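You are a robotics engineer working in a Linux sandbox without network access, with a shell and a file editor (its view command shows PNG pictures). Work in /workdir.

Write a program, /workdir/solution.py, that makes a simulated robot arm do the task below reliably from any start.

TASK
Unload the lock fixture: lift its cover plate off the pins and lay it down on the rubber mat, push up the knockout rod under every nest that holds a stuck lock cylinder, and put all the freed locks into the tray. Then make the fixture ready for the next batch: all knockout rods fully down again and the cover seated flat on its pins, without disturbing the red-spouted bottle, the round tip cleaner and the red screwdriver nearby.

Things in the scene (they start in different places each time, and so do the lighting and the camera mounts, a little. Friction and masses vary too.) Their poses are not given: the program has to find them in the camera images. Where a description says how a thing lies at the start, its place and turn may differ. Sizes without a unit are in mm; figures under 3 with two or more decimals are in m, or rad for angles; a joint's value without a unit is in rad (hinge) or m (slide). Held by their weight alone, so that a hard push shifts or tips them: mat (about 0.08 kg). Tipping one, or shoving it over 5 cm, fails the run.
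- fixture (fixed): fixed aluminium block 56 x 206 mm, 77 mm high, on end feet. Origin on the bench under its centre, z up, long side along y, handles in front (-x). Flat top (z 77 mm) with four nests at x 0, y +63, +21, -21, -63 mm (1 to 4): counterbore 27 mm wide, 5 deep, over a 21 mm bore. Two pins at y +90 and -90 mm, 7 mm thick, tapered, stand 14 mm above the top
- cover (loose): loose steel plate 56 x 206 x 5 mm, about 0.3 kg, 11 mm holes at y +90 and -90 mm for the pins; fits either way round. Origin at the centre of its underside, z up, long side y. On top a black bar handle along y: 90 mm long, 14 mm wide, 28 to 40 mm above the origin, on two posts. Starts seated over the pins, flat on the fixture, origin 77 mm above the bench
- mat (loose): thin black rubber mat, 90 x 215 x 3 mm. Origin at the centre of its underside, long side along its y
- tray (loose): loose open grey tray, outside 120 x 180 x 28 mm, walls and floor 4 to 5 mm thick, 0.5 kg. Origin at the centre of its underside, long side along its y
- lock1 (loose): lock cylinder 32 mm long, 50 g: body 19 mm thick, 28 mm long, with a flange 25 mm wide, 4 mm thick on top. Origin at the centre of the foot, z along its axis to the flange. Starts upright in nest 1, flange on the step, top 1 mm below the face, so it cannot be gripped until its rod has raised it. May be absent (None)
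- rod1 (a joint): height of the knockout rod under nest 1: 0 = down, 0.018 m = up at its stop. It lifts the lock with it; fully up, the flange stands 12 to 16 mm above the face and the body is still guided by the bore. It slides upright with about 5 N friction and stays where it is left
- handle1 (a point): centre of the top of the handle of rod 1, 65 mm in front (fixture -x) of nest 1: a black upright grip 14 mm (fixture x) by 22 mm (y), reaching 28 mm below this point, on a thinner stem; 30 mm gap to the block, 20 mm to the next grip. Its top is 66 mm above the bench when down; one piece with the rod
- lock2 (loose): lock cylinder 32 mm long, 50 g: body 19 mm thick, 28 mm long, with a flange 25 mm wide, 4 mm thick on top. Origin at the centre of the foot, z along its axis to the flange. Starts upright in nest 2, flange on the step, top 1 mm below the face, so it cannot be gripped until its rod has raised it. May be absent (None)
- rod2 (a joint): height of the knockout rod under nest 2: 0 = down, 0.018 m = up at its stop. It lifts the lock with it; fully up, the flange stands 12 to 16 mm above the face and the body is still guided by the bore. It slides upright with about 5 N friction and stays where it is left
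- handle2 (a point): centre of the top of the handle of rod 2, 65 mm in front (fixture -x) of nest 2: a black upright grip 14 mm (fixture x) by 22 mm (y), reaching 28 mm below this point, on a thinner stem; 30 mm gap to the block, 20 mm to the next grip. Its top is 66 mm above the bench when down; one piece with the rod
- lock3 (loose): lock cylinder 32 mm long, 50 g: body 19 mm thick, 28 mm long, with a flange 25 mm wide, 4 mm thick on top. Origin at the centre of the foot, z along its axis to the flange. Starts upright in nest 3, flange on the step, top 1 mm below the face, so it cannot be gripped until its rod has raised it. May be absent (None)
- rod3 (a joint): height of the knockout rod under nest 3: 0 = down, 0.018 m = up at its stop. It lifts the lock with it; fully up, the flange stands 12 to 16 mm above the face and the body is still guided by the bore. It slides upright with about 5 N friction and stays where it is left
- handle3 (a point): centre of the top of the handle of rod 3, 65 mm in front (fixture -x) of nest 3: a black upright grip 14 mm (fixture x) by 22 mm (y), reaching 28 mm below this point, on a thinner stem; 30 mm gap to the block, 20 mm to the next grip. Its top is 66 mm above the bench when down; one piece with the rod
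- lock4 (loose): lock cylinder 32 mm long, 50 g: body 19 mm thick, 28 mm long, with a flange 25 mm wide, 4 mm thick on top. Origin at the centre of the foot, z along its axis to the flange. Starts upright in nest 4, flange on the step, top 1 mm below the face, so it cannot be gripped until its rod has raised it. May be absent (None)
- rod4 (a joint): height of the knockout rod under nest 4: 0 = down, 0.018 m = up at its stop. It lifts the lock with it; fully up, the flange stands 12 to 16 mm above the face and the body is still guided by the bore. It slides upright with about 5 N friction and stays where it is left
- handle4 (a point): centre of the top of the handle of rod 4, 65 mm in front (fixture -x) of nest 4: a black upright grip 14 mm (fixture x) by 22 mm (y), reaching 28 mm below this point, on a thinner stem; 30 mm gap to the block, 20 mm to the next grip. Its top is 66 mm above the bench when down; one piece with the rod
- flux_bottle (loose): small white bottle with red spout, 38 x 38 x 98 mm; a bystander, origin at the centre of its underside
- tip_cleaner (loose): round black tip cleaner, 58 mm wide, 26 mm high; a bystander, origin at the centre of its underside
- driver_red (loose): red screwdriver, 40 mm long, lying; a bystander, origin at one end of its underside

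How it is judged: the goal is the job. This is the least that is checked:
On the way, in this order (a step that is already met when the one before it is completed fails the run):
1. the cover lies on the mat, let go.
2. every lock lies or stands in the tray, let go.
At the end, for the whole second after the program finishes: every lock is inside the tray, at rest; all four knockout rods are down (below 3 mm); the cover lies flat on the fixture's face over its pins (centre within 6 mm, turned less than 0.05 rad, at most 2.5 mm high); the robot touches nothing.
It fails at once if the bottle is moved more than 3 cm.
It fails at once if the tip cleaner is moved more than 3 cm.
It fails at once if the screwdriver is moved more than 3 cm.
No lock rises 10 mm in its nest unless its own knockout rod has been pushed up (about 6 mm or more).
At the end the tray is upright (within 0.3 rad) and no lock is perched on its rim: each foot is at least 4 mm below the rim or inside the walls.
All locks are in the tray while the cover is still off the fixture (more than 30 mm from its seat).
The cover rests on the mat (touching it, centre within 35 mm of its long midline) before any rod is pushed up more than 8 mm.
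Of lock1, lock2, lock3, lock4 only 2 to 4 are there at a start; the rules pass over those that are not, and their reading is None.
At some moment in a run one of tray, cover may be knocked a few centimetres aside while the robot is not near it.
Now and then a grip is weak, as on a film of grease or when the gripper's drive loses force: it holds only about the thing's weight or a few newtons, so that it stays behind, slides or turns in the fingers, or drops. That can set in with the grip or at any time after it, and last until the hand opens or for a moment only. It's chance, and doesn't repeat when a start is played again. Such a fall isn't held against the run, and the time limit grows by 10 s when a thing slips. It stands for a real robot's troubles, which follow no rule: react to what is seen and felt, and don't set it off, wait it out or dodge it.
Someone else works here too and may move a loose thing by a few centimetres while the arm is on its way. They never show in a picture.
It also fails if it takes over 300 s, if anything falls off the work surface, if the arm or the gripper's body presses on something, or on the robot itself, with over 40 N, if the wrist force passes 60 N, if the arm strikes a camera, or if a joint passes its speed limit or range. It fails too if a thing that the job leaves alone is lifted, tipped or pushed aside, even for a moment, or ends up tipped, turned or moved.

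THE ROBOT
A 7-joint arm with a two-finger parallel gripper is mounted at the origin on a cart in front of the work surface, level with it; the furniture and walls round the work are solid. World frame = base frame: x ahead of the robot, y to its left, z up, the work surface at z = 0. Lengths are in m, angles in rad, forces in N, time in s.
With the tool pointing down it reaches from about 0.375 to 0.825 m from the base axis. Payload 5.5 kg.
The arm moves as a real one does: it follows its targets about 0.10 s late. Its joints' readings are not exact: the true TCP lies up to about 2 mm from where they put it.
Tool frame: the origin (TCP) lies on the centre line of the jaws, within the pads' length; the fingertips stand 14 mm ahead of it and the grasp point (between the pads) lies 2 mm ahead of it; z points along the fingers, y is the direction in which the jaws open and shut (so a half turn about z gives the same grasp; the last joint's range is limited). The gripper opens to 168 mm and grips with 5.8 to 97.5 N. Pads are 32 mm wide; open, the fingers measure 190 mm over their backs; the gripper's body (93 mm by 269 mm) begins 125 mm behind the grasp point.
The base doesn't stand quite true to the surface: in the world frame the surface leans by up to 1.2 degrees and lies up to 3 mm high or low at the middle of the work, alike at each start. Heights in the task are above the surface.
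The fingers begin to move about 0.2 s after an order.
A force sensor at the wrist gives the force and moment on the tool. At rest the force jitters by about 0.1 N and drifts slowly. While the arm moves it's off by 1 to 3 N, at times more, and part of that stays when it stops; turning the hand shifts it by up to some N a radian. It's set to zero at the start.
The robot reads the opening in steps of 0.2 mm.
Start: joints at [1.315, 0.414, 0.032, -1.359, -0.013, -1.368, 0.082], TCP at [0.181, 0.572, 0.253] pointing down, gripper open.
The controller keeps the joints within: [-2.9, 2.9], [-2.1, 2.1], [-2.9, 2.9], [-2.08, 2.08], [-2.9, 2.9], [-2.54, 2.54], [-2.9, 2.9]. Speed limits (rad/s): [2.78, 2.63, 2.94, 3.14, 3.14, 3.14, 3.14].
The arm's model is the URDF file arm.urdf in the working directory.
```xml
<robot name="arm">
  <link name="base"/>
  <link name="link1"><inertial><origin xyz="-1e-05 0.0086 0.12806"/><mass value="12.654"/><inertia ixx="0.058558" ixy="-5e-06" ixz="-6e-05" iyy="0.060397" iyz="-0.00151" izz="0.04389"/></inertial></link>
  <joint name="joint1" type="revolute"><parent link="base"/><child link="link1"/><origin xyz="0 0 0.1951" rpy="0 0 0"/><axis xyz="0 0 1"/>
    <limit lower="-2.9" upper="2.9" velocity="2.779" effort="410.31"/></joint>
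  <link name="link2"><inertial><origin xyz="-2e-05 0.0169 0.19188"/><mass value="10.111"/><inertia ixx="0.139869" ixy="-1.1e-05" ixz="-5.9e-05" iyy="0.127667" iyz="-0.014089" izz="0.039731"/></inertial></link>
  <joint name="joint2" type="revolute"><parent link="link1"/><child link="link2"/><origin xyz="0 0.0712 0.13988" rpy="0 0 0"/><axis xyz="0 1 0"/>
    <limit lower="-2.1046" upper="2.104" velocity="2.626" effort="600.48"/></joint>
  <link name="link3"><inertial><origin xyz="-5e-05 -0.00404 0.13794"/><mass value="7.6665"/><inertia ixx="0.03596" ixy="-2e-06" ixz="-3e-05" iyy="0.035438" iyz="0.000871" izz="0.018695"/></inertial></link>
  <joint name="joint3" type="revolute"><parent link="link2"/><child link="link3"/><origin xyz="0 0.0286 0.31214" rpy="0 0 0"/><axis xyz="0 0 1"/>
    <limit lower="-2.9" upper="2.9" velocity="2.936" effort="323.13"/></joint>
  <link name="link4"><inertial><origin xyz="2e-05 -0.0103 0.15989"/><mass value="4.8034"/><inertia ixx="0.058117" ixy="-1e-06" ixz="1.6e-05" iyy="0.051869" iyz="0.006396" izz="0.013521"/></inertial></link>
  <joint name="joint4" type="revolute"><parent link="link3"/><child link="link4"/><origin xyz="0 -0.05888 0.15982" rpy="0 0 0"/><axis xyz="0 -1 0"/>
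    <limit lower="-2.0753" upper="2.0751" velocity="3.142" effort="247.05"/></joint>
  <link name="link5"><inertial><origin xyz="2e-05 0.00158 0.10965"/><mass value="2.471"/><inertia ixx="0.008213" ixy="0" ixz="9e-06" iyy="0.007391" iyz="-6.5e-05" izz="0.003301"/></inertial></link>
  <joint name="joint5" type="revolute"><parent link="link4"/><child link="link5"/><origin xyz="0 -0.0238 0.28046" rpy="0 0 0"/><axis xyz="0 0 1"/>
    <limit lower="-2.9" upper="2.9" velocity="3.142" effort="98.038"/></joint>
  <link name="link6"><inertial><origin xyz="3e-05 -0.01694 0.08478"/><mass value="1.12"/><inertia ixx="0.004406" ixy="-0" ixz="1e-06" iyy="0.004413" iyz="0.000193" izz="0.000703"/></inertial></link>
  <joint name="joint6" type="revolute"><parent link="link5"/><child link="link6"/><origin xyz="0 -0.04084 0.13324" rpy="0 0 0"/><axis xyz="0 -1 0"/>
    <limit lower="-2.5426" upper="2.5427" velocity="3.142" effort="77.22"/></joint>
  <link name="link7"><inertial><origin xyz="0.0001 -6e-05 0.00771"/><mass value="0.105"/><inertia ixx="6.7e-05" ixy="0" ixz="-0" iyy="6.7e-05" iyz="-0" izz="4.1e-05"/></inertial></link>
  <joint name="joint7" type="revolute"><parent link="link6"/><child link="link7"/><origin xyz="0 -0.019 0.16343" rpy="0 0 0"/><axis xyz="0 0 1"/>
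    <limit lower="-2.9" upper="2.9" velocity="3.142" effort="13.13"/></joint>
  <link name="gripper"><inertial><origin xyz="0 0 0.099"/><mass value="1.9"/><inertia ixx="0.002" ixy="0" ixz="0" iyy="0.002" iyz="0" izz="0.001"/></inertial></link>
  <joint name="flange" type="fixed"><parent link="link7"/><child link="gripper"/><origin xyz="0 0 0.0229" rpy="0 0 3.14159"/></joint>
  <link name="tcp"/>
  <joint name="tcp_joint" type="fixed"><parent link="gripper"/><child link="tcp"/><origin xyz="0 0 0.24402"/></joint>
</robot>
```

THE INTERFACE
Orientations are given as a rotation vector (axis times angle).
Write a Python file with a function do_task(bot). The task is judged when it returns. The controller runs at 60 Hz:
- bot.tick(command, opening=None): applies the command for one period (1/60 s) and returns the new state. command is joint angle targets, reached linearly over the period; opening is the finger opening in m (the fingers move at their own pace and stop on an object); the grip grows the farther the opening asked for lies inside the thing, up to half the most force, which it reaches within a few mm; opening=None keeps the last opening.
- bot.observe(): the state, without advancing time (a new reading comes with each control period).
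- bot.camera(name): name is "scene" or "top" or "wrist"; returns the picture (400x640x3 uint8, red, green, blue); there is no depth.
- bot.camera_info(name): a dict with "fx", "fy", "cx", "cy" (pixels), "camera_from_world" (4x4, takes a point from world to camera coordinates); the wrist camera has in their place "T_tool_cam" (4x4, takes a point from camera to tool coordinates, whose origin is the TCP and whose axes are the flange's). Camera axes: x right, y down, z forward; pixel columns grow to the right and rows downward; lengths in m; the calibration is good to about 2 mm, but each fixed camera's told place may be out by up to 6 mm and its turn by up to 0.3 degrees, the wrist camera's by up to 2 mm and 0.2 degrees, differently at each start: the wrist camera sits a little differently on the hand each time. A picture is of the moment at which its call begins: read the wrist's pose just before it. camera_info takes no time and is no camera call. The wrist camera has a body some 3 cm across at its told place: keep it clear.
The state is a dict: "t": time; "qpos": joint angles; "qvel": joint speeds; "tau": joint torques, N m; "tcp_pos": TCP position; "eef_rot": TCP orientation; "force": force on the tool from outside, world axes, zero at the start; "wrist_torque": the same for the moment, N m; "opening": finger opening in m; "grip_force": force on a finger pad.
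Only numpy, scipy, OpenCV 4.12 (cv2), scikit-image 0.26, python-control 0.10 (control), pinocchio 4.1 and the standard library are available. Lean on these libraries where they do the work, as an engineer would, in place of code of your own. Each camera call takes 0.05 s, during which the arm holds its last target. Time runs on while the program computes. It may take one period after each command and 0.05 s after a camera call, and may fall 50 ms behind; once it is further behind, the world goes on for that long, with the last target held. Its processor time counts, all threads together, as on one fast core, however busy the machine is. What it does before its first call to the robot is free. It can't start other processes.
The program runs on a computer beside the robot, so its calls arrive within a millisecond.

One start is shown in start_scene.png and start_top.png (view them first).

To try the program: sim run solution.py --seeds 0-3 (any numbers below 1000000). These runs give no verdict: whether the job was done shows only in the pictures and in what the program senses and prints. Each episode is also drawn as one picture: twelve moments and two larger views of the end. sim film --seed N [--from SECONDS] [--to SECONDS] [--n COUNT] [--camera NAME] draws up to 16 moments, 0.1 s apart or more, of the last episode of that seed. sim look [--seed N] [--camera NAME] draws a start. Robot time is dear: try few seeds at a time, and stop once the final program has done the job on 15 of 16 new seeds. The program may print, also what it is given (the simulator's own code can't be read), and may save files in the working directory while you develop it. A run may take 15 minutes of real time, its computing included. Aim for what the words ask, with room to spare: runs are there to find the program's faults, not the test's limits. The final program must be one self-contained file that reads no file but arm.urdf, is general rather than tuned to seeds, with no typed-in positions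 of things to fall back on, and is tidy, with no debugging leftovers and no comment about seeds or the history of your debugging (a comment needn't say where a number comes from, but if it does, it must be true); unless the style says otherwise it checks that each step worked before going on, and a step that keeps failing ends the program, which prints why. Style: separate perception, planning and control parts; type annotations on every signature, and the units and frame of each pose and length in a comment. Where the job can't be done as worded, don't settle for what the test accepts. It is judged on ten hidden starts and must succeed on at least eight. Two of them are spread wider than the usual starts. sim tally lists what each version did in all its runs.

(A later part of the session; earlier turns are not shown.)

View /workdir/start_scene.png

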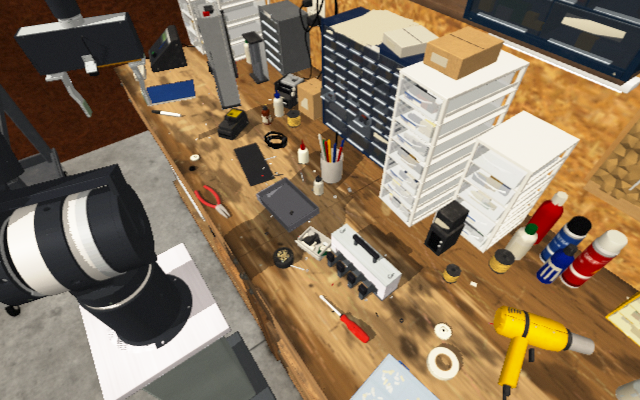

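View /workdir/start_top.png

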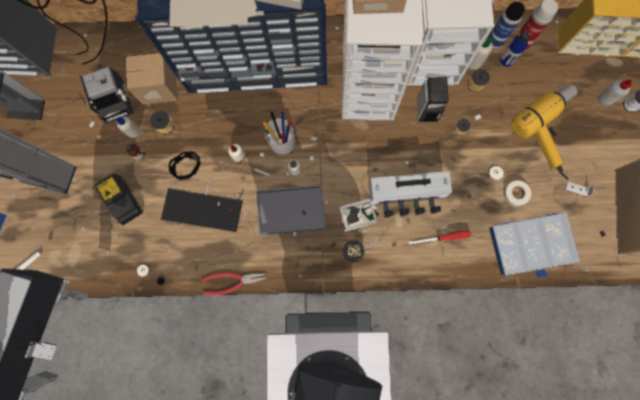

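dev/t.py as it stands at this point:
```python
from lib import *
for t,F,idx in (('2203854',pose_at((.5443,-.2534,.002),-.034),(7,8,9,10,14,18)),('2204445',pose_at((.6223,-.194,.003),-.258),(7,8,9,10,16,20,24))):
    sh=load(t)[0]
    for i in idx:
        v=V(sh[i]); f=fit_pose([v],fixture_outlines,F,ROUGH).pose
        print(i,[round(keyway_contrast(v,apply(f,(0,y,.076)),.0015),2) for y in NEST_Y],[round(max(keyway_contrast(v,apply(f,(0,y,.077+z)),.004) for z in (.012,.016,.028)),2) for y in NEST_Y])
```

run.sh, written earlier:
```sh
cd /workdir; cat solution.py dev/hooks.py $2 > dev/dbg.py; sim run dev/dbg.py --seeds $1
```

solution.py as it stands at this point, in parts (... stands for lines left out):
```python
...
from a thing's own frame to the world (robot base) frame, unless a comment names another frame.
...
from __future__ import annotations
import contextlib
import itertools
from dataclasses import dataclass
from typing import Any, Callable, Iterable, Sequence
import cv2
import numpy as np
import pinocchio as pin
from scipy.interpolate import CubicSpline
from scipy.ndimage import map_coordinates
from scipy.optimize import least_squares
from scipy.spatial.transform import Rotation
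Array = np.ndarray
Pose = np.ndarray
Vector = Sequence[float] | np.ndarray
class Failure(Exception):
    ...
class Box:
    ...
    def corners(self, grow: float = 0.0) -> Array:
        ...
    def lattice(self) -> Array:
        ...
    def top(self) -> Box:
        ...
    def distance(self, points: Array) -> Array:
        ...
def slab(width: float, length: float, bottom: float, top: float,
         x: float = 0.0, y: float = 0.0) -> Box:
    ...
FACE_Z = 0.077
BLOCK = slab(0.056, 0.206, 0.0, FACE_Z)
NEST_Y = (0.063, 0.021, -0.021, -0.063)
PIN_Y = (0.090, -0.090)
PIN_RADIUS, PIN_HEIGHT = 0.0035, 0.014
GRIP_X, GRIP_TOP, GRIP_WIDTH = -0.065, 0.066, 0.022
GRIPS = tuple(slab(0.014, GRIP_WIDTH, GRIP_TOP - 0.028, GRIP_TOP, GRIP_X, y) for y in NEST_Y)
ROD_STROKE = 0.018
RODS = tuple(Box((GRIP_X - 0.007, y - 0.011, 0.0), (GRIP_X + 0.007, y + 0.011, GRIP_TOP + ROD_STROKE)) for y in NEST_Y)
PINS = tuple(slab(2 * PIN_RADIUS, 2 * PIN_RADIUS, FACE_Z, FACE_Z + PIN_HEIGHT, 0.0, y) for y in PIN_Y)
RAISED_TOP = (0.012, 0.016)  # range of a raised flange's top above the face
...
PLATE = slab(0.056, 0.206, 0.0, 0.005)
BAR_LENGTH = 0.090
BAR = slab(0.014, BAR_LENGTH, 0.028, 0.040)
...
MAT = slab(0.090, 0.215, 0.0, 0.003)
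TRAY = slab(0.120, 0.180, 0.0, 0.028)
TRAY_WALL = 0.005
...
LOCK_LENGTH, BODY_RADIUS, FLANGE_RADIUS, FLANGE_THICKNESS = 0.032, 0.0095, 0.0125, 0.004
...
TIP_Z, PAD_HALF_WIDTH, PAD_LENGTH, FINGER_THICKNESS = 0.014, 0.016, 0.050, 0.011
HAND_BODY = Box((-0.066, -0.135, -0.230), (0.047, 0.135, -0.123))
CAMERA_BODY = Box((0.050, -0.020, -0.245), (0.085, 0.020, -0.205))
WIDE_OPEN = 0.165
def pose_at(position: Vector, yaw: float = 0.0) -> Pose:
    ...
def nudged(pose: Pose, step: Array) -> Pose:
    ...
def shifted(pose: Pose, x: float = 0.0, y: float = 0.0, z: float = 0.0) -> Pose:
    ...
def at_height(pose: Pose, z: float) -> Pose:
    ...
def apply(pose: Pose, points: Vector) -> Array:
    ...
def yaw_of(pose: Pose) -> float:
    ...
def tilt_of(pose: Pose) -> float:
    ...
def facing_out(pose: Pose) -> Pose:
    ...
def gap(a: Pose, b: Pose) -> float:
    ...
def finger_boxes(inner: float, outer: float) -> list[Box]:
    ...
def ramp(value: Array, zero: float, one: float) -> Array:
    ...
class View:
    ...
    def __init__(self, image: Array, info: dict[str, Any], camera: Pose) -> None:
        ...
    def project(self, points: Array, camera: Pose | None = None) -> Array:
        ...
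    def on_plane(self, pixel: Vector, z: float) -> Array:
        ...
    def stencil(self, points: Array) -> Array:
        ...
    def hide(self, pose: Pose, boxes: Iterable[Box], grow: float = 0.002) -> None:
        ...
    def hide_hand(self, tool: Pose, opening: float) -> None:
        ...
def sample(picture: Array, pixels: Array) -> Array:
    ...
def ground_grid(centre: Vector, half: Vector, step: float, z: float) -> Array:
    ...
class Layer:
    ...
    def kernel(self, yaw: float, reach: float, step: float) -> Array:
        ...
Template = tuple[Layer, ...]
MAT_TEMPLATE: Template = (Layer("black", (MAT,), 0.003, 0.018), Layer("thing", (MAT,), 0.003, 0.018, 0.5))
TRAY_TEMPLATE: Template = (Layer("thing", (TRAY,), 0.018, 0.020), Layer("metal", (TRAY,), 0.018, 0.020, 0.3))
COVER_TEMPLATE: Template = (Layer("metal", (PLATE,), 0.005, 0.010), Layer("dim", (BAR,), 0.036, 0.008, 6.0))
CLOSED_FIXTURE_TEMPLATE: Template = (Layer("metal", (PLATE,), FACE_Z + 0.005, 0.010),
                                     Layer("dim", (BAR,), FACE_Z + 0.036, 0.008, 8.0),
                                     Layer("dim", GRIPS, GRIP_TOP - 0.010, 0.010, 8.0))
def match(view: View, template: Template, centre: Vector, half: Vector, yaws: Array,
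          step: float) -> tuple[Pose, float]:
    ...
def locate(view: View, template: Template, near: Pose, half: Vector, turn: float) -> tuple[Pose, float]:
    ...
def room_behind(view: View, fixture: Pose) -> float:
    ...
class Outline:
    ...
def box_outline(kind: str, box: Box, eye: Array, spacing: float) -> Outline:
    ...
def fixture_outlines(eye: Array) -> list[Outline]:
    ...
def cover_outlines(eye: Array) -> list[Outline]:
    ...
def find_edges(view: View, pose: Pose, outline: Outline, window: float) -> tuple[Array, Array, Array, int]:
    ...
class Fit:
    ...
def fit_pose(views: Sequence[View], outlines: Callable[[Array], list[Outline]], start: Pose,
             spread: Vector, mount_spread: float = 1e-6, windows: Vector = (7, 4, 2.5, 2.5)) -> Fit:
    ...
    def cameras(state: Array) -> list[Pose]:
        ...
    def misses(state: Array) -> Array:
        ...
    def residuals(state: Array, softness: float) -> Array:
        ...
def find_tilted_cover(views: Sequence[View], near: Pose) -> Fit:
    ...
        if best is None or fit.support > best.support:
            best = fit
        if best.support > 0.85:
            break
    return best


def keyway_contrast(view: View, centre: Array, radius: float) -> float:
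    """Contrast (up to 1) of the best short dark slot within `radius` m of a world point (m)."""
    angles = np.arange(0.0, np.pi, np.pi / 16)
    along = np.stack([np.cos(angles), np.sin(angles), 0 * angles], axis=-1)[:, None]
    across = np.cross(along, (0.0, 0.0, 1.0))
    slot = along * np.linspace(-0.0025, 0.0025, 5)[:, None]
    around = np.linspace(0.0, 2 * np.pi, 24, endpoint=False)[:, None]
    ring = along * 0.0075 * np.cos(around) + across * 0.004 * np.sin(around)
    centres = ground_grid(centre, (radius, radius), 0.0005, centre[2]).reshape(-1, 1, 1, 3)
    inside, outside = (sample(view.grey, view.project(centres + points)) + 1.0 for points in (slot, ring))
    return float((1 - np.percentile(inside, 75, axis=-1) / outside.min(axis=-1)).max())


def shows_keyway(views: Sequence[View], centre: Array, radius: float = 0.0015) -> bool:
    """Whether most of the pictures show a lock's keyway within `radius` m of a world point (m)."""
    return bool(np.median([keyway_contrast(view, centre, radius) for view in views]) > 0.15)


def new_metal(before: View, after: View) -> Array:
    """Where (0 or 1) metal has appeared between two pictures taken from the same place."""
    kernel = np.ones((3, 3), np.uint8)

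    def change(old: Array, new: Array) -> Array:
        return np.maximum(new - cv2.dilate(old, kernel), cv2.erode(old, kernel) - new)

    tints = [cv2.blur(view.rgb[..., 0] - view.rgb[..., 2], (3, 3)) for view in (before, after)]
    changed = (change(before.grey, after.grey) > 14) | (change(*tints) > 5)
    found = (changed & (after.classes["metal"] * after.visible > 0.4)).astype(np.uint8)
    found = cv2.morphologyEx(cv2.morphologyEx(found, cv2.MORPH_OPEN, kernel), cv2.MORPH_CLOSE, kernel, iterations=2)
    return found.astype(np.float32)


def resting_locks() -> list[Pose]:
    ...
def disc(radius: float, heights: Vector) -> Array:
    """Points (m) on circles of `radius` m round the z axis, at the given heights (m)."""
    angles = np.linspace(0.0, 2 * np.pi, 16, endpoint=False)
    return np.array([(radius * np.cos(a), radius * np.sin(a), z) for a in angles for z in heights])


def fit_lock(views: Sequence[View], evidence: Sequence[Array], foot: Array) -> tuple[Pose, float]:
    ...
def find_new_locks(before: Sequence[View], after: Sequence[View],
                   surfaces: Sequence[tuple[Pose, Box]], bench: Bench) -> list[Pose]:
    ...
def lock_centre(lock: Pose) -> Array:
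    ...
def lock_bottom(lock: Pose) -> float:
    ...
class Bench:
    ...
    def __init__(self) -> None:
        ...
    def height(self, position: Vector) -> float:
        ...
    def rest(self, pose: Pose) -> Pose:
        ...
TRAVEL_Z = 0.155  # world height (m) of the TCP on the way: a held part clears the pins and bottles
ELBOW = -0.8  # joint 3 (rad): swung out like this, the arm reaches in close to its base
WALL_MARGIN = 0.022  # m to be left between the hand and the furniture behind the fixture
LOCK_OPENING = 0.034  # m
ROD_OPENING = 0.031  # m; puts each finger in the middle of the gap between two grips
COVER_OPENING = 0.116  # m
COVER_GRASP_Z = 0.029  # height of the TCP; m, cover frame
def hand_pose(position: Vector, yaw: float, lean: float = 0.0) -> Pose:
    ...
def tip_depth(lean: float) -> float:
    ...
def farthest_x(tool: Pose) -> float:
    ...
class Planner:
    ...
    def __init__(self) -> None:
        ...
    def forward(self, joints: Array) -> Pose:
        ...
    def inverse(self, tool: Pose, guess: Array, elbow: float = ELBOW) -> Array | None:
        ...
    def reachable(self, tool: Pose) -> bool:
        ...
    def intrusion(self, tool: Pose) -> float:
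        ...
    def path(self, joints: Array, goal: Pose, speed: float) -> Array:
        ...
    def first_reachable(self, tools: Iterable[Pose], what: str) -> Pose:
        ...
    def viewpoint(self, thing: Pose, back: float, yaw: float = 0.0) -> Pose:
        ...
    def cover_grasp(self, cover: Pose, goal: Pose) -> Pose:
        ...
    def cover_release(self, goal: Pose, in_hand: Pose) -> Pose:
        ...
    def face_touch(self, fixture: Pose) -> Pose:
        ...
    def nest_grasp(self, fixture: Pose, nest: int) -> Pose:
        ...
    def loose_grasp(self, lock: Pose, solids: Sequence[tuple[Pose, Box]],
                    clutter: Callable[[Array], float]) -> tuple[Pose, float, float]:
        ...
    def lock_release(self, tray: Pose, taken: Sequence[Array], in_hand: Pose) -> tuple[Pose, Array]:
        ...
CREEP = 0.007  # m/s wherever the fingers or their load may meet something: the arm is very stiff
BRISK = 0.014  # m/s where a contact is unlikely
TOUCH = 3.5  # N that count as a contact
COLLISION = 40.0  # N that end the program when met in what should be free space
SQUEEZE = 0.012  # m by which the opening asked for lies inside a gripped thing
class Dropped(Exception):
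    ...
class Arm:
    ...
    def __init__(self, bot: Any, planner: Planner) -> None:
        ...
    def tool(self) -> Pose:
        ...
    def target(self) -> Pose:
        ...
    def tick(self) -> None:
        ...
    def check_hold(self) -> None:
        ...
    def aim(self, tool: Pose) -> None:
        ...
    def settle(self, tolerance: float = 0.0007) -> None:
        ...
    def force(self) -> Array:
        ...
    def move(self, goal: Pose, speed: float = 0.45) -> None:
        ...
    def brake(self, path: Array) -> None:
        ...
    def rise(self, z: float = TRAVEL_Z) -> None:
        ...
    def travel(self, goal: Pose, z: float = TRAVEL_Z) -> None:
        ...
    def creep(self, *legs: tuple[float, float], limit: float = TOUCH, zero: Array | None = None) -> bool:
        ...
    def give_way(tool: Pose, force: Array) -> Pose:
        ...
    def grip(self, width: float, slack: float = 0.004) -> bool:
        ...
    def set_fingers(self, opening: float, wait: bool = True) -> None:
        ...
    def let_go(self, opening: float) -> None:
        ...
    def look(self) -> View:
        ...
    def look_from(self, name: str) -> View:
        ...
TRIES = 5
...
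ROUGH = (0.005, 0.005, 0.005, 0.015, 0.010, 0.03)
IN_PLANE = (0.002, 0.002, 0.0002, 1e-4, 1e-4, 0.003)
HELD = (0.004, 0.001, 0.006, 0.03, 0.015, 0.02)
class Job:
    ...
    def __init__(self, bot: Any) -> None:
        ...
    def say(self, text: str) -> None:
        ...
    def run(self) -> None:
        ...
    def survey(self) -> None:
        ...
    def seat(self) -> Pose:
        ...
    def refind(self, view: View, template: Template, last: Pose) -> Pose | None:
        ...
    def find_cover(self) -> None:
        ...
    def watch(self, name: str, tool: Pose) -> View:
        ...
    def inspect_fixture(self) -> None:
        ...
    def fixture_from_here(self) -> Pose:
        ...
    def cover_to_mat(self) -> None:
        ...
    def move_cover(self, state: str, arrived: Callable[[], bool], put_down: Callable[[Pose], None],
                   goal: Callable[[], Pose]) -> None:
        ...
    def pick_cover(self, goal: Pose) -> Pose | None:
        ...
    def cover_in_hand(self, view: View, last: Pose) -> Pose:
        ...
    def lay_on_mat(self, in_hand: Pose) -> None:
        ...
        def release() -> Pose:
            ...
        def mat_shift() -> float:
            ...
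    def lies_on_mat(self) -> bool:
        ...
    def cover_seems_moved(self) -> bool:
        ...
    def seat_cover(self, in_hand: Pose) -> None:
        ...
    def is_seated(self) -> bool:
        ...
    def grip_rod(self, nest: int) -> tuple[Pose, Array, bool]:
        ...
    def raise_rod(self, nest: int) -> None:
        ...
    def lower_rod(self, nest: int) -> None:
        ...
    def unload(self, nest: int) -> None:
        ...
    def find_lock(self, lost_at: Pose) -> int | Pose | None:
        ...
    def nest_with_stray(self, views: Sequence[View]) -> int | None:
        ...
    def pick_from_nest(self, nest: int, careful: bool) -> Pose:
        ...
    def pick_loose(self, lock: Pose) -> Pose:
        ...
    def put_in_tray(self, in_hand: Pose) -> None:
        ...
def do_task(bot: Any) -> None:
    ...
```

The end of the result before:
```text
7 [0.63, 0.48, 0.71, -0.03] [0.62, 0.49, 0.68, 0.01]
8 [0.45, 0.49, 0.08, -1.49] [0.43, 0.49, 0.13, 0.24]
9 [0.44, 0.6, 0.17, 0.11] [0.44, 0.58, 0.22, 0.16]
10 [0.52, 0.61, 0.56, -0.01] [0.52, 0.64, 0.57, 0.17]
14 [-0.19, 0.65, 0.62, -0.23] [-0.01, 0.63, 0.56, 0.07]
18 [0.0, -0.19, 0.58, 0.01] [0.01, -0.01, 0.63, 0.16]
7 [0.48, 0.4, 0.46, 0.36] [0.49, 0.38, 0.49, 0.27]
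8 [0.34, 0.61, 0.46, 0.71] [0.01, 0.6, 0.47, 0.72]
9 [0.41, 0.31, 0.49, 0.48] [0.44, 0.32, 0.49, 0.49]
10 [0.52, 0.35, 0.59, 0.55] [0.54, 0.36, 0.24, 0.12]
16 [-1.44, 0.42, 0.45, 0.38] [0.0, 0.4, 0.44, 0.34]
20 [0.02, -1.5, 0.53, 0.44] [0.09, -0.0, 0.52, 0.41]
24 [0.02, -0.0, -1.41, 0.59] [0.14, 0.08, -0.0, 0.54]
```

```bash
cd /workdir; python - <<'E'
s=open('solution.py').read()
i=s.index('def keyway_contrast');j=s.index('def shows_keyway')
s=s[:i]+'''def keyway_contrast(view: View, centre: Array, radius: float) -> float:
    """Contrast (up to 1) of the best short dark slot within `radius` m of a world point (m).

    Each point of the slot is compared with its own sides, so that the edge of a shadow may cross it.
    """
    angles = np.arange(0.0, np.pi, np.pi / 16)
    along = np.stack([np.cos(angles), np.sin(angles), 0 * angles], axis=-1)[:, None, None]
    across = np.cross(along, (0.0, 0.0, 1.0))
    lines = along * np.linspace(-0.003, 0.003, 7)[:, None] + across * np.array([0, -2, 2, -4, 4])[:, None, None] / 1000
    centres = ground_grid(centre, (radius, radius), 0.0005, centre[2]).reshape(-1, 1, 1, 1, 3)
    grey = sample(view.grey, view.project(centres + lines)) + 1.0
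    contrast = 1 - grey[:, :, 0] / grey[:, :, 1:].min(axis=2)
    return float(np.percentile(contrast, 25, axis=-1).max())


'''+s[j:]
open('solution.py','w').write(s)
E
python dev/t.py
```

```text
7 [0.57, 0.45, 0.69, -0.01] [0.56, 0.45, 0.68, 0.03]
8 [0.47, 0.47, 0.37, -0.21] [0.36, 0.49, 0.38, 0.41]
9 [0.43, 0.57, 0.43, 0.47] [0.43, 0.57, 0.4, 0.48]
10 [0.51, 0.59, 0.55, -0.0] [0.51, 0.6, 0.54, 0.34]
14 [-0.02, 0.65, 0.51, 0.0] [0.21, 0.65, 0.51, 0.14]
18 [0.01, 0.01, 0.56, 0.38] [0.02, 0.16, 0.57, 0.47]
7 [0.44, 0.38, 0.49, 0.31] [0.45, 0.38, 0.5, 0.2]
8 [0.29, 0.58, 0.41, 0.67] [0.35, 0.58, 0.41, 0.65]
9 [0.4, 0.34, 0.42, 0.42] [0.44, 0.35, 0.46, 0.42]
10 [0.51, 0.37, 0.58, 0.5] [0.5, 0.35, 0.4, 0.27]
16 [-0.11, 0.4, 0.55, 0.5] [0.1, 0.4, 0.53, 0.47]
20 [0.03, -0.12, 0.52, 0.54] [0.16, 0.08, 0.5, 0.54]
24 [0.03, 0.02, -0.12, 0.51] [0.4, 0.2, 0.09, 0.51]
```

```bash
cd /workdir; python - <<'E'
s=open('solution.py').read()
i=s.index('def shows_keyway');j=s.index('def new_metal')
s=s[:i]+'''def evenness(view: View, centre: Array) -> float:
    """Darkest grey on a flange round a world point (m) over that beyond it: about 1, less for a bore."""
    def darkest(radii: Vector) -> float:
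        points = centre + np.vstack([disc(radius, (0.0,)) for radius in radii])
        return float(np.percentile(sample(view.grey, view.project(points)), 3)) + 1.0

    return darkest((0.0065, 0.0075, 0.0085, 0.0095)) / darkest((0.016, 0.017, 0.018))


def shows_keyway(views: Sequence[View], centre: Array, radius: float = 0.0015) -> bool:
    """Whether most pictures show a lock's top, plain but for its keyway, within `radius` m of a world point."""
    votes = [keyway_contrast(view, centre, radius) > 0.16 and evenness(view, centre) > 0.78 for view in views]
    return 2 * sum(votes) > len(votes)


'''+s[j:]
s=s.replace('np.linspace(0.0, 2 * np.pi, 16, endpoint=False)','np.linspace(0.0, 2 * np.pi, 24, endpoint=False)')
open('solution.py','w').write(s)
E
sed -i 's/,\[round(max(keyway.*$/,[round(evenness(v,apply(f,(0,y,.076))),2) for y in NEST_Y],[round(evenness(v,apply(f,(0,y,.091))),2) for y in NEST_Y])/' dev/t.py; python dev/t.py
```

```text
7 [0.57, 0.45, 0.69, -0.01] [0.95, 0.97, 1.0, 0.83] [0.95, 0.97, 0.93, 1.01]
8 [0.47, 0.47, 0.37, -0.21] [1.57, 0.98, 0.96, 0.25] [0.96, 0.97, 0.95, 0.28]
9 [0.43, 0.57, 0.43, 0.47] [0.97, 0.99, 0.98, 0.25] [0.93, 0.99, 0.96, 0.27]
10 [0.51, 0.59, 0.55, -0.0] [0.97, 1.32, 0.97, 0.48] [0.98, 1.33, 0.76, 0.99]
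14 [-0.02, 0.65, 0.51, 0.0] [0.47, 0.99, 1.07, 0.25] [0.49, 1.0, 1.18, 0.34]
18 [0.01, 0.01, 0.56, 0.38] [0.66, 0.48, 1.01, 0.47] [1.1, 0.5, 1.01, 0.46]
7 [0.44, 0.38, 0.49, 0.31] [0.93, 0.94, 0.94, 2.17] [1.08, 0.81, 0.93, 1.18]
8 [0.29, 0.58, 0.41, 0.67] [3.56, 0.96, 0.94, 0.91] [0.98, 0.96, 0.83, 0.91]
9 [0.4, 0.34, 0.42, 0.42] [0.91, 0.93, 1.46, 1.33] [0.94, 0.94, 1.46, 1.11]
10 [0.51, 0.37, 0.58, 0.5] [0.93, 0.95, 0.94, 0.95] [0.94, 0.93, 0.71, 1.1]
16 [-0.11, 0.4, 0.55, 0.5] [0.38, 1.22, 0.94, 0.94] [0.46, 0.98, 0.93, 0.81]
20 [0.03, -0.12, 0.52, 0.54] [0.34, 0.42, 1.31, 0.93] [0.67, 0.43, 1.01, 0.92]
24 [0.03, 0.02, -0.12, 0.51] [0.35, 0.34, 0.44, 0.92] [1.08, 0.64, 0.45, 0.91]
```

```bash
cd /workdir; sed -i 's/evenness(view, centre) > 0.78/evenness(view, centre) > 0.7/' solution.py; mkdir -p dev/old; mv dev/logs/*.txt dev/old/; bash dev/run.sh 3-4; grep -hv key dev/logs/*.txt | cut -c1-150
```

```text
seed 3: ran (198.11 s, 5.67 s of it while the program computed)
  peaks (forces smoothed over 0.04 s; joint_speed as a share of its limit): {'wrist_N': 30.09, 'joint_speed': 0.54}; upsets: ['mat was moved 25 mm at 2.0 s', 'cover knocked at 37.1 s']
  printed:
      12.3 s  the cover has slipped out of the fingers
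      34.3 s  the cover is on the mat
      44.1 s  locks in nests [1, 2, 3]
      55.4 s  the cover may have been knocked off the mat
      76.5 s  the cover is on the mat
     104.6 s  lock 1 is in the tray
     133.5 s  lock 2 is in the tray
     161.8 s  lock 3 is in the tray
     167.6 s  rod 3 is down
     171.4 s  rod 2 is down
     175.2 s  rod 1 is down
     196.3 s  the cover is seated on its pins
     196.3 s  done
    log 2213145_32179
seed 4: ran (177.53 s, 4.92 s of it while the program computed)
  peaks (forces smoothed over 0.04 s; joint_speed as a share of its limit): {'wrist_N': 33.17, 'joint_speed': 0.54}
  printed:
      23.9 s  the cover is on the mat
      33.2 s  locks in nests [2, 3, 4]
      64.4 s  lock 2 is in the tray
      82.1 s  lock 3 is not in the fingers
     109.5 s  lock 3 is in the tray
     140.0 s  lock 4 is in the tray
     146.7 s  rod 4 is down
     150.6 s  rod 3 is down
     154.5 s  rod 2 is down
     175.4 s  the cover is seated on its pins
     175.4 s  done
    log 2212811_32179
seed 3 drawn, picture: /workdir/pics/film_7_3.png
seed 4 drawn, picture: /workdir/pics/film_7_4.png
2 run
   0.0 locate 0 CLOSE (580.0 -254.0 0.0 | -0.282 0.000 0.000) q 0.52
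   0.0 locate 0 MAT_T (486.0 82.0 0.0 | 0.049 0.000 0.000) q 0.93
   0.0 locate 0 TRAY_ (434.0 366.0 0.0 | -0.491 0.000 0.000) q 0.91
   4.3 locate 1 COVER (588.0 -256.0 77.0 | -0.262 0.000 0.000) q 0.76
   4.3 fit [1] cover (589.0 -255.0 78.8 | -0.260 -0.005 0.001) sup 1.00 d [0.9816 1.0315 1.7646] 
   5.8 locate 2 COVER (589.0 -255.0 78.8 | -0.260 0.000 0.000) q 0.56
   8.9 creep 117.9->107.8 at 107.6 False Fmax [0.9 1.2 0.5] open 115.9
  10.3 grip True (588.8 -254.8 107.6 | -0.260 -0.005 -3.140) moved [ 0.  0. -0.] Fmax [0.4 0.8 0.4] open 89.4 f 48.8
  11.5 creep 107.6->125.6 at 125.8 False Fmax [1.  1.2 4.7] open 89.4
  12.4 fit [3] cover (590.1 -255.6 127.1 | -0.259 0.017 0.001) sup 0.75 d [-0.1923 -0.1908 -0.1335] 
  12.4 fit [3] cover (598.4 -257.6 145.9 | -0.258 -0.040 0.004) sup 0.57 d [ 8.1136 -2.1974 33.6571] 
  14.6 fit [4] cover (445.9 81.5 125.8 | 0.051 -0.006 0.003) sup 0.74 d [ 0.3909 -0.1516  0.1805] 
  14.6 fit [4] cover (445.9 81.6 125.5 | 0.050 -0.008 0.004) sup 0.75 d [ 0.3495 -0.1138 14.8621] 
  14.6 locate 4 MAT_T (492.0 82.0 1.8 | 0.049 0.000 0.000) q 0.96
  16.3 fit [5] cover (491.8 81.9 54.7 | 0.047 -0.002 0.004) sup 0.78 d [ 0.1927 -0.2156  0.2703] 
  16.3 fit [5] cover (491.8 81.9 54.5 | 0.047 -0.003 0.004) sup 0.78 d [ 0.1824 -0.2068 15.1414] 
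  16.3 locate 5 MAT_T (492.0 82.0 1.8 | 0.049 0.000 0.000) q 0.96
  20.7 creep 75.2->13.6 at 32.7 True Fmax [1.2 1.5 5.3] open 89.4
  23.7 locate 6 COVER (492.2 82.0 3.8 | 0.049 0.000 0.000) q 0.85
  23.7 fit [6] cover (491.8 82.5 3.6 | 0.051 -0.003 -0.002) sup 1.00 d [-0.4262  0.5067 -0.2133] 
  23.9 locate 7 MAT_T (490.0 82.0 1.8 | 0.049 0.000 0.000) q 0.94
  23.9 SAY the cover is on the mat
  33.2 fit [10, 11, 12] fixtu (589.7 -254.2 2.1 | -0.260 -0.011 0.004) sup 1.00 d [0.2953 0.7826 0.298 ] [-0.3862 -0.6254  0.    ]
  33.2 SAY locks in nests [2, 3, 4]
  36.6 creep 98.7->86.1 at 93.4 True Fmax [ 0.7  4.  24.9] open 0.5
  38.5 fit [13] fixtu (589.7 -254.2 2.4 | -0.260 -0.011 0.004) sup 0.99 d [ 0.0115 -0.0449 -0.0347] 
  41.1 creep 85.1->61.7 at 61.3 False Fmax [0.5 1.1 0.7] open 31.1
  42.5 grip True (531.2 -217.4 61.3 | -0.260 -0.009 -3.138) moved [ 0.1 -0.1 -0.1] Fmax [1.5 2.8 6.2] open 21.7 f 48.7
  42.5 locate 14 COVER (487.8 84.5 3.6 | 0.051 0.000 0.000) q 0.63
  44.4 creep 61.3->93.7 at 79.5 True Fmax [12.8  8.3 29.9] open 21.7
  47.3 fit [15] fixtu (590.0 -254.6 2.4 | -0.260 -0.011 0.004) sup 1.00 d [ 0.2681 -0.4318 -0.0399] 
  50.3 creep 114.1->95.9 at 95.8 False Fmax [0.8 1.  1.1] open 33.9
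  51.7 grip True (594.2 -234.5 95.8 | -0.260 -0.010 -3.138) moved [ 0.1 -0.3 -0. ] Fmax [0.5 0.9 0.4] open 23.2 f 48.8
  52.9 creep 95.8->117.9 at 118.3 False Fmax [1.7 1.  1.4] open 23.2
  56.3 locate 16 TRAY_ (438.0 364.0 -0.0 | -0.491 0.000 0.000) q 0.90
  57.8 locate 17 TRAY_ (440.0 364.0 -0.0 | -0.531 0.000 0.000) q 0.89
  61.6 creep 77.5->25.4 at 37.3 True Fmax [ 2.2  1.1 16.2] open 23.2
  64.4 SAY lock 2 is in the tray
  68.1 fit [19] fixtu (589.6 -254.2 2.4 | -0.260 -0.011 0.004) sup 0.99 d [-0.0626 -0.0031 -0.0005] 
  70.7 creep 85.0->61.6 at 61.1 False Fmax [0.6 1.2 0.5] open 31.1
  72.1 grip True (520.3 -257.8 61.1 | -0.260 -0.009 -3.138) moved [ 0.1 -0.  -0.1] Fmax [0.6 2.  6. ] open 21.7 f 48.8
  73.9 creep 61.1->93.6 at 79.3 True Fmax [13.7  7.9 28.4] open 21.7
  76.9 fit [20] fixtu (589.8 -254.6 2.4 | -0.259 -0.011 0.004) sup 1.00 d [ 0.1496 -0.4207 -0.0158] 
  79.9 creep 114.1->95.8 at 95.6 False Fmax [0.5 1.2 0.7] open 33.9
  81.3 grip True (583.3 -275.0 95.6 | -0.259 -0.010 -3.138) moved [ 0.1 -0.3  0. ] Fmax [0.3 0.8 0.7] open 24.6 f 2.1
  82.1 SAY lock 3 is not in the fingers
  90.4 fit [24] fixtu (589.9 -254.6 2.4 | -0.259 -0.011 0.004) sup 1.00 d [ 0.1541 -0.4358 -0.002 ] 
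  95.4 creep 129.4->95.8 at 95.6 False Fmax [0.7 1.  0.6] open 33.9
  96.8 grip True (583.4 -274.9 95.6 | -0.259 -0.010 -3.138) moved [ 0.  0. -0.] Fmax [0.5 0.8 0.6] open 23.2 f 48.8
  98.0 creep 95.6->117.8 at 118.1 False Fmax [1.1 1.3 1.6] open 23.2
 101.3 locate 25 TRAY_ (438.0 368.0 -0.0 | -0.471 0.000 0.000) q 0.90
 102.8 locate 26 TRAY_ (438.0 368.0 -0.1 | -0.471 0.000 0.000) q 0.90
 106.7 creep 77.4->25.3 at 36.4 True Fmax [ 2.2  1.5 17.1] open 23.2
 109.5 SAY lock 3 is in the tray
 113.9 fit [28] fixtu (589.6 -254.2 2.4 | -0.259 -0.011 0.004) sup 0.99 d [-0.128   0.0238  0.0072] 
 116.5 creep 85.0->61.5 at 61.0 False Fmax [0.5 1.1 0.7] open 31.1
 117.9 grip True (509.7 -298.0 61.0 | -0.259 -0.009 -3.138) moved [ 0.1  0.4 -0.1] Fmax [5.5 4.2 6.4] open 21.7 f 48.7
 119.6 creep 61.0->93.5 at 79.1 True Fmax [11.3  5.6 22.5] open 21.7
 122.6 fit [29] fixtu (589.8 -254.6 2.4 | -0.260 -0.011 0.004) sup 1.00 d [ 0.071  -0.4336  0.01  ] 
 125.6 creep 112.8->95.6 at 95.5 False Fmax [0.9 1.  1.1] open 33.9
 127.0 grip True (568.4 -308.7 95.5 | -1.045 -0.005 -3.132) moved [ 0. -0. -0.] Fmax [0.7 1.  1. ] open 23.2 f 48.8
 128.2 creep 95.5->117.6 at 118.0 False Fmax [1.6 1.3 1. ] open 23.2
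 131.7 locate 30 TRAY_ (438.0 366.0 -0.1 | -0.491 0.000 0.000) q 0.92
 133.3 locate 31 TRAY_ (438.0 366.0 -0.0 | -0.491 0.000 0.000) q 0.89
 137.1 creep 78.0->25.4 at 37.0 True Fmax [ 2.   1.4 17.7] open 23.2
 140.0 SAY lock 4 is in the tray
 146.7 creep 104.0->71.5 at 81.2 True Fmax [ 4.8  3.9 18.2] open 0.5
 146.7 SAY rod 4 is down
 150.6 creep 105.0->71.6 at 81.2 True Fmax [ 1.9  4.6 22.2] open 0.5
 150.6 SAY rod 3 is down
 154.5 creep 105.2->71.8 at 81.3 True Fmax [ 1.4  4.5 22.2] open 0.5
 154.5 SAY rod 2 is down
 156.8 locate 33 COVER (491.8 82.5 3.6 | 0.051 0.000 0.000) q 0.85
 156.8 fit [33] cover (491.3 83.2 4.5 | 0.050 -0.004 -0.000) sup 1.00 d [-0.4817  0.648   0.8515] 
 158.6 locate 34 COVER (491.3 83.2 4.5 | 0.050 0.000 0.000) q 0.71
 161.7 creep 43.5->33.5 at 33.4 False Fmax [0.5 0.9 0.5] open 115.9
 163.1 grip True (491.1 83.0 33.4 | 0.050 -0.004 3.141) moved [0. 0. 0.] Fmax [0.6 2.  0.5] open 89.4 f 48.7
 164.3 creep 33.4->51.4 at 51.8 False Fmax [0.8 1.9 4.2] open 89.4
 165.3 fit [35] cover (491.9 83.4 125.8 | 0.048 -0.005 0.000) sup 0.77 d [ 0.449  -0.1636 -0.6978] 
 165.3 fit [35] cover (491.9 83.4 125.5 | 0.048 -0.007 0.001) sup 0.75 d [ 0.4337 -0.1813 14.0888] 
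 167.2 fit [36] cover (503.2 -254.4 125.4 | -0.261 -0.008 0.007) sup 0.77 d [-0.1787  0.0159 -0.1541] 
 167.2 fit [36] cover (503.2 -254.4 125.2 | -0.261 -0.009 0.008) sup 0.77 d [-0.1938 -0.0072 14.712 ] 
 172.8 creep 130.3->103.2 at 108.7 True Fmax [0.8 1.1 7.1] open 89.4
 175.4 locate 37 COVER (589.0 -254.1 78.9 | -0.259 0.000 0.000) q 0.76
 175.4 fit [37] cover (588.7 -253.8 79.5 | -0.256 -0.010 0.007) sup 0.98 d [-0.3204  0.3556  0.5122] 
 175.4 SAY the cover is seated on its pins
 175.4 SAY done
   0.0 locate 0 CLOSE (544.0 -258.0 0.0 | -0.042 0.000 0.000) q 0.49
   0.0 locate 0 MAT_T (438.0 132.0 0.0 | 0.569 0.000 0.000) q 0.94
   0.0 locate 0 TRAY_ (496.0 292.0 0.0 | 0.569 0.000 0.000) q 0.86
   4.1 locate 1 COVER (544.0 -254.0 77.0 | -0.042 0.000 0.000) q 0.66
   4.1 fit [1] cover (543.3 -254.2 80.2 | -0.035 -0.005 0.003) sup 1.00 d [-0.6707 -0.1738  3.1815] 
   6.1 locate 2 COVER (543.3 -254.2 80.2 | -0.015 0.000 0.000) q 0.52
   9.2 creep 119.4->109.2 at 109.0 False Fmax [0.3 0.7 0.6] open 115.9
  10.6 grip True (543.1 -254.1 109.0 | -0.034 -0.005 -3.139) moved [ 0.  0. -0.] Fmax [0.4 0.8 0.7] open 89.9 f 5.4
  11.8 creep 109.0->127.0 at 127.3 False Fmax [0.9 0.9 1.3] open 89.9
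  12.3 SAY the cover has slipped out of the fingers
  14.4 locate 3 COVER (543.3 -254.2 80.2 | -0.035 0.000 0.000) q 0.68
  14.4 fit [3] cover (543.2 -253.5 80.2 | -0.033 -0.007 0.006) sup 1.00 d [-0.1503  0.6664  0.0202] 
  15.8 locate 4 COVER (543.2 -253.5 80.2 | -0.013 0.000 0.000) q 0.52
  18.8 creep 119.2->109.2 at 109.1 False Fmax [0.4 0.6 0.5] open 115.9
  20.2 grip True (542.8 -253.7 109.1 | -0.033 -0.007 -3.136) moved [0. 0. 0.] Fmax [0.4 0.7 0.5] open 89.4 f 48.7
  21.4 creep 109.1->127.1 at 127.3 False Fmax [0.9 0.8 3.2] open 89.4
  22.3 fit [5] cover (545.2 -254.1 127.3 | -0.032 -0.013 -0.005) sup 0.42 d [ 0.6473 -0.404   0.0963] 
  22.3 fit [5] cover (545.1 -254.2 127.2 | -0.033 -0.012 -0.003) sup 0.42 d [ 0.6041 -0.4908 14.9605] 
  25.2 fit [6] cover (398.3 131.8 126.0 | 0.569 -0.002 -0.008) sup 0.77 d [0.9197 0.0892 0.1564] 
  25.2 fit [6] cover (398.3 131.7 125.9 | 0.569 -0.003 -0.008) sup 0.77 d [ 0.9206  0.0616 15.0162] 
  25.2 locate 6 MAT_T (424.0 158.0 3.2 | 0.589 0.000 0.000) q 0.95
  26.9 fit [7] cover (424.0 157.7 56.1 | 0.590 -0.001 -0.000) sup 0.77 d [ 0.1203 -0.0918 -0.0096] 
  26.9 fit [7] cover (424.0 157.7 56.0 | 0.589 -0.002 0.001) sup 0.77 d [ 0.1244 -0.1116 14.8796] 
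  26.9 locate 7 MAT_T (424.0 160.0 3.2 | 0.569 0.000 0.000) q 0.91
  31.2 creep 75.9->14.9 at 34.4 True Fmax [3.8 3.7 5.1] open 89.4
  34.0 locate 8 COVER (423.9 159.8 5.6 | 0.569 0.000 0.000) q 0.69
  34.0 fit [8] cover (423.5 159.3 5.2 | 0.567 -0.002 -0.003) sup 1.00 d [-0.3682 -0.5511 -0.4768] 
  34.3 locate 9 MAT_T (424.0 158.0 3.2 | 0.569 0.000 0.000) q 0.89
  34.3 SAY the cover is on the mat
  44.1 fit [12, 13, 14] fixtu (544.2 -253.4 3.5 | -0.034 -0.010 0.004) sup 0.96 d [0.482  0.5828 0.3247] [-0.0156 -0.4595  0.    ]
  44.1 SAY locks in nests [1, 2, 3]
  47.7 creep 100.1->87.5 at 92.8 True Fmax [ 1.4  6.2 23.8] open 0.5
  49.7 fit [15] fixtu (544.3 -253.4 1.7 | -0.034 -0.010 0.004) sup 0.98 d [ 0.0611 -0.0187 -0.0718] 
  52.3 creep 84.8->61.3 at 60.7 False Fmax [0.6 0.6 0.6] open 31.1
  53.7 grip True (480.4 -188.4 60.7 | -0.034 -0.009 -3.137) moved [ 0.1 -0.  -0.3] Fmax [5.2 3.3 6.5] open 21.7 f 48.7
  53.7 locate 16 COVER (395.5 237.3 5.2 | 0.547 0.000 0.000) q 0.67
  55.4 SAY the cover may have been knocked off the mat
  57.5 locate 17 COVER (397.5 239.3 5.2 | 0.527 0.000 0.000) q 0.72
  57.5 fit [17] cover (395.9 242.7 3.0 | 0.535 -0.003 -0.002) sup 0.99 d [-1.6013  3.4365 -2.1936] 
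  57.8 locate 18 MAT_T (424.0 158.0 0.5 | 0.569 0.000 0.000) q 0.91
  59.9 locate 19 COVER (395.9 242.7 3.0 | 0.535 0.000 0.000) q 0.61
  62.9 creep 42.1->32.0 at 31.9 False Fmax [0.5 0.4 0.6] open 115.9
  64.3 grip True (395.8 242.5 31.9 | 0.534 -0.003 3.139) moved [0. 0. 0.] Fmax [0.5 0.8 0.3] open 89.4 f 48.7
  65.5 creep 31.9->49.9 at 50.3 False Fmax [0.7 0.8 3. ] open 89.4
  66.6 fit [20] cover (396.9 243.5 126.1 | 0.537 -0.016 -0.009) sup 0.76 d [ 1.0077  0.3681 -0.2309] 
  66.6 fit [20] cover (396.9 243.5 126.0 | 0.537 -0.016 -0.008) sup 0.77 d [ 1.0037  0.3554 14.6502] 
  67.7 fit [21] cover (384.2 158.6 126.3 | 0.568 -0.004 0.002) sup 0.77 d [0.1072 0.063  0.1678] 
  67.7 fit [21] cover (384.2 158.6 126.1 | 0.568 -0.005 0.002) sup 0.78 d [ 0.1093  0.0584 15.0235] 
  67.7 locate 21 MAT_T (424.0 160.0 0.5 | 0.569 0.000 0.000) q 0.92
  69.4 fit [22] cover (423.6 160.5 53.2 | 0.570 -0.011 -0.004) sup 0.78 d [0.0118 0.1735 0.0021] 
  69.4 fit [22] cover (423.6 160.3 53.0 | 0.570 -0.006 0.000) sup 0.78 d [ 0.041   0.0376 14.8643] 
  69.4 locate 22 MAT_T (424.0 160.0 0.5 | 0.569 0.000 0.000) q 0.91
  73.5 creep 73.1->12.8 at 33.8 True Fmax [2.3 1.2 4.3] open 89.4
  76.4 locate 23 COVER (423.9 159.8 4.5 | 0.569 0.000 0.000) q 0.69
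  76.4 fit [23] cover (423.6 159.1 3.5 | 0.568 -0.003 -0.001) sup 1.00 d [-0.2039 -0.7598 -1.0257] 
  76.5 locate 24 MAT_T (422.0 160.0 0.5 | 0.569 0.000 0.000) q 0.89
  76.5 SAY the cover is on the mat
  79.6 fit [25] fixtu (544.2 -253.4 1.7 | -0.034 -0.010 0.004) sup 0.99 d [ 0.0335 -0.0134 -0.0471] 
  82.2 creep 84.8->61.3 at 60.7 False Fmax [0.4 0.4 0.6] open 31.1
  83.6 grip True (480.4 -188.4 60.7 | -0.034 -0.009 -3.137) moved [ 0.1 -0.  -0.3] Fmax [5.5 3.7 6.5] open 21.7 f 48.7
  83.6 locate 26 COVER (423.6 153.1 3.5 | 0.588 0.000 0.000) q 0.53
  85.5 creep 61.0->93.3 at 78.7 True Fmax [11.7 11.2 28.8] open 21.7
  88.4 fit [27] fixtu (544.3 -253.7 1.8 | -0.036 -0.010 0.004) sup 0.88 d [ 0.1389 -0.2468  0.0388] 
  91.4 creep 112.8->95.6 at 95.6 False Fmax [0.4 0.7 0.8] open 33.9
  92.8 grip True (551.0 -197.0 95.6 | -0.821 -0.004 -3.132) moved [ 0. -0.  0.] Fmax [0.5 0.7 0.7] open 23.2 f 36.6
  94.0 creep 95.6->117.6 at 118.0 False Fmax [0.8 0.7 1.9] open 23.2
  97.0 locate 28 TRAY_ (496.0 292.0 0.2 | 0.549 0.000 0.000) q 0.89
  98.5 locate 29 TRAY_ (496.0 292.0 0.2 | 0.569 0.000 0.000) q 0.88
 101.9 creep 77.9->25.7 at 40.3 True Fmax [ 0.6  1.1 14. ] open 23.2
 104.6 SAY lock 1 is in the tray
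 108.3 fit [31] fixtu (544.2 -253.5 1.7 | -0.034 -0.010 0.004) sup 0.98 d [ 0.0031 -0.0516 -0.0321] 
 111.0 creep 84.5->61.2 at 60.7 False Fmax [0.5 0.5 0.8] open 31.1
 112.3 grip True (478.9 -230.6 60.7 | -0.034 -0.009 -3.137) moved [ 0.  -0.2  0.1] Fmax [3.3 5.1 5.5] open 21.7 f 48.8
 114.0 creep 60.6->93.2 at 78.9 True Fmax [ 6.9  9.2 23. ] open 21.7
 116.8 fit [32] fixtu (544.0 -253.7 1.7 | -0.035 -0.010 0.004) sup 0.46 d [-0.1689 -0.2683 -0.0213] 
 119.8 creep 113.4->95.3 at 95.2 False Fmax [0.7 0.4 1. ] open 33.9
 121.2 grip True (543.8 -233.1 95.2 | -0.035 -0.010 -3.137) moved [ 0.2 -0.4 -0. ] Fmax [0.3 0.4 0.4] open 23.2 f 48.7
 122.4 creep 95.2->117.3 at 117.7 False Fmax [0.8 0.6 1.3] open 23.2
 125.3 locate 33 TRAY_ (494.0 296.0 0.2 | 0.569 0.000 0.000) q 0.91
 126.8 locate 34 TRAY_ (494.0 294.0 0.2 | 0.569 0.000 0.000) q 0.92
 130.6 creep 77.9->25.6 at 38.0 True Fmax [ 1.9  0.9 15.6] open 23.2
 133.5 SAY lock 2 is in the tray
 136.9 fit [36] fixtu (544.3 -253.4 1.8 | -0.035 -0.010 0.004) sup 0.98 d [ 0.0905 -0.0373  0.0058] 
 139.5 creep 84.5->61.0 at 60.5 False Fmax [0.6 0.3 0.7] open 31.1
 140.9 grip True (477.6 -272.4 60.5 | -0.035 -0.009 -3.137) moved [ 0.1 -0.1 -0.2] Fmax [3.4 4.3 6.4] open 21.7 f 48.7
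 142.5 creep 60.8->93.0 at 78.7 True Fmax [10.2  9.4 23.6] open 21.7
 144.9 fit [37] fixtu (544.3 -253.6 1.8 | -0.035 -0.010 0.004) sup 0.43 d [ 0.1217 -0.2374  0.0043] 
 147.9 creep 113.5->95.2 at 95.1 False Fmax [0.5 0.4 1.5] open 33.9
 149.3 grip True (542.5 -274.8 95.1 | -0.034 -0.010 -3.137) moved [0. 0. 0.] Fmax [0.4 0.3 0.3] open 23.2 f 48.8
 150.5 creep 95.1->117.2 at 117.5 False Fmax [1.1 0.6 1.3] open 23.2
 153.7 locate 38 TRAY_ (496.0 294.0 0.2 | 0.549 0.000 0.000) q 0.90
 155.3 locate 39 TRAY_ (496.0 294.0 0.2 | 0.569 0.000 0.000) q 0.89
 159.0 creep 78.1->25.6 at 37.7 True Fmax [ 1.7  1.1 15. ] open 23.2
 161.8 SAY lock 3 is in the tray
 167.6 creep 103.8->71.0 at 80.6 True Fmax [ 5.   2.9 21.8] open 0.5
 167.6 SAY rod 3 is down
 171.4 creep 104.6->71.2 at 80.6 True Fmax [ 2.1  1.  22.8] open 0.5
 171.4 SAY rod 2 is down
 175.2 creep 104.9->71.4 at 80.6 True Fmax [ 2.1  1.1 22.8] open 0.5
 175.2 SAY rod 1 is down
 177.6 locate 41 COVER (423.6 159.1 3.5 | 0.568 0.000 0.000) q 0.68
 177.6 fit [41] cover (423.6 159.1 4.0 | 0.568 -0.004 -0.003) sup 1.00 d [-0.0525  0.0598  0.525 ] 
 179.4 locate 42 COVER (423.6 159.1 4.0 | 0.568 0.000 0.000) q 0.63
 182.4 creep 43.1->33.0 at 32.9 False Fmax [0.8 0.5 0.6] open 115.9
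 183.8 grip True (423.3 159.0 32.9 | 0.568 -0.004 3.138) moved [0. 0. 0.] Fmax [0.9 0.6 0.5] open 89.4 f 48.8
 185.1 creep 32.9->50.9 at 51.2 False Fmax [1.1 1.1 2.8] open 89.4
 186.1 fit [43] cover (424.4 159.9 125.6 | 0.568 -0.014 -0.006) sup 0.78 d [ 0.6451  0.3293 -0.8352] 
 186.1 fit [43] cover (424.4 159.9 125.5 | 0.568 -0.016 -0.006) sup 0.78 d [ 0.6306  0.3282 14.0073] 
 188.3 fit [44] cover (458.4 -253.7 127.4 | -0.039 -0.020 0.019) sup 0.84 d [0.3564 0.3048 1.6613] 
 188.3 fit [44] cover (458.1 -254.3 124.8 | -0.037 -0.034 0.010) sup 0.85 d [ 0.0402 -0.3013 14.1341] 
 194.0 creep 130.4->103.3 at 108.6 True Fmax [1.2 1.9 5.7] open 89.4
 196.3 locate 45 COVER (543.4 -253.7 78.0 | -0.034 0.000 0.000) q 0.68
 196.3 fit [45] cover (543.3 -253.2 78.7 | -0.033 -0.005 0.004) sup 1.00 d [-0.0316  0.487   0.7244] 
 196.3 SAY the cover is seated on its pins
 196.3 SAY done
```

View /workdir/pics/film_7_3.png

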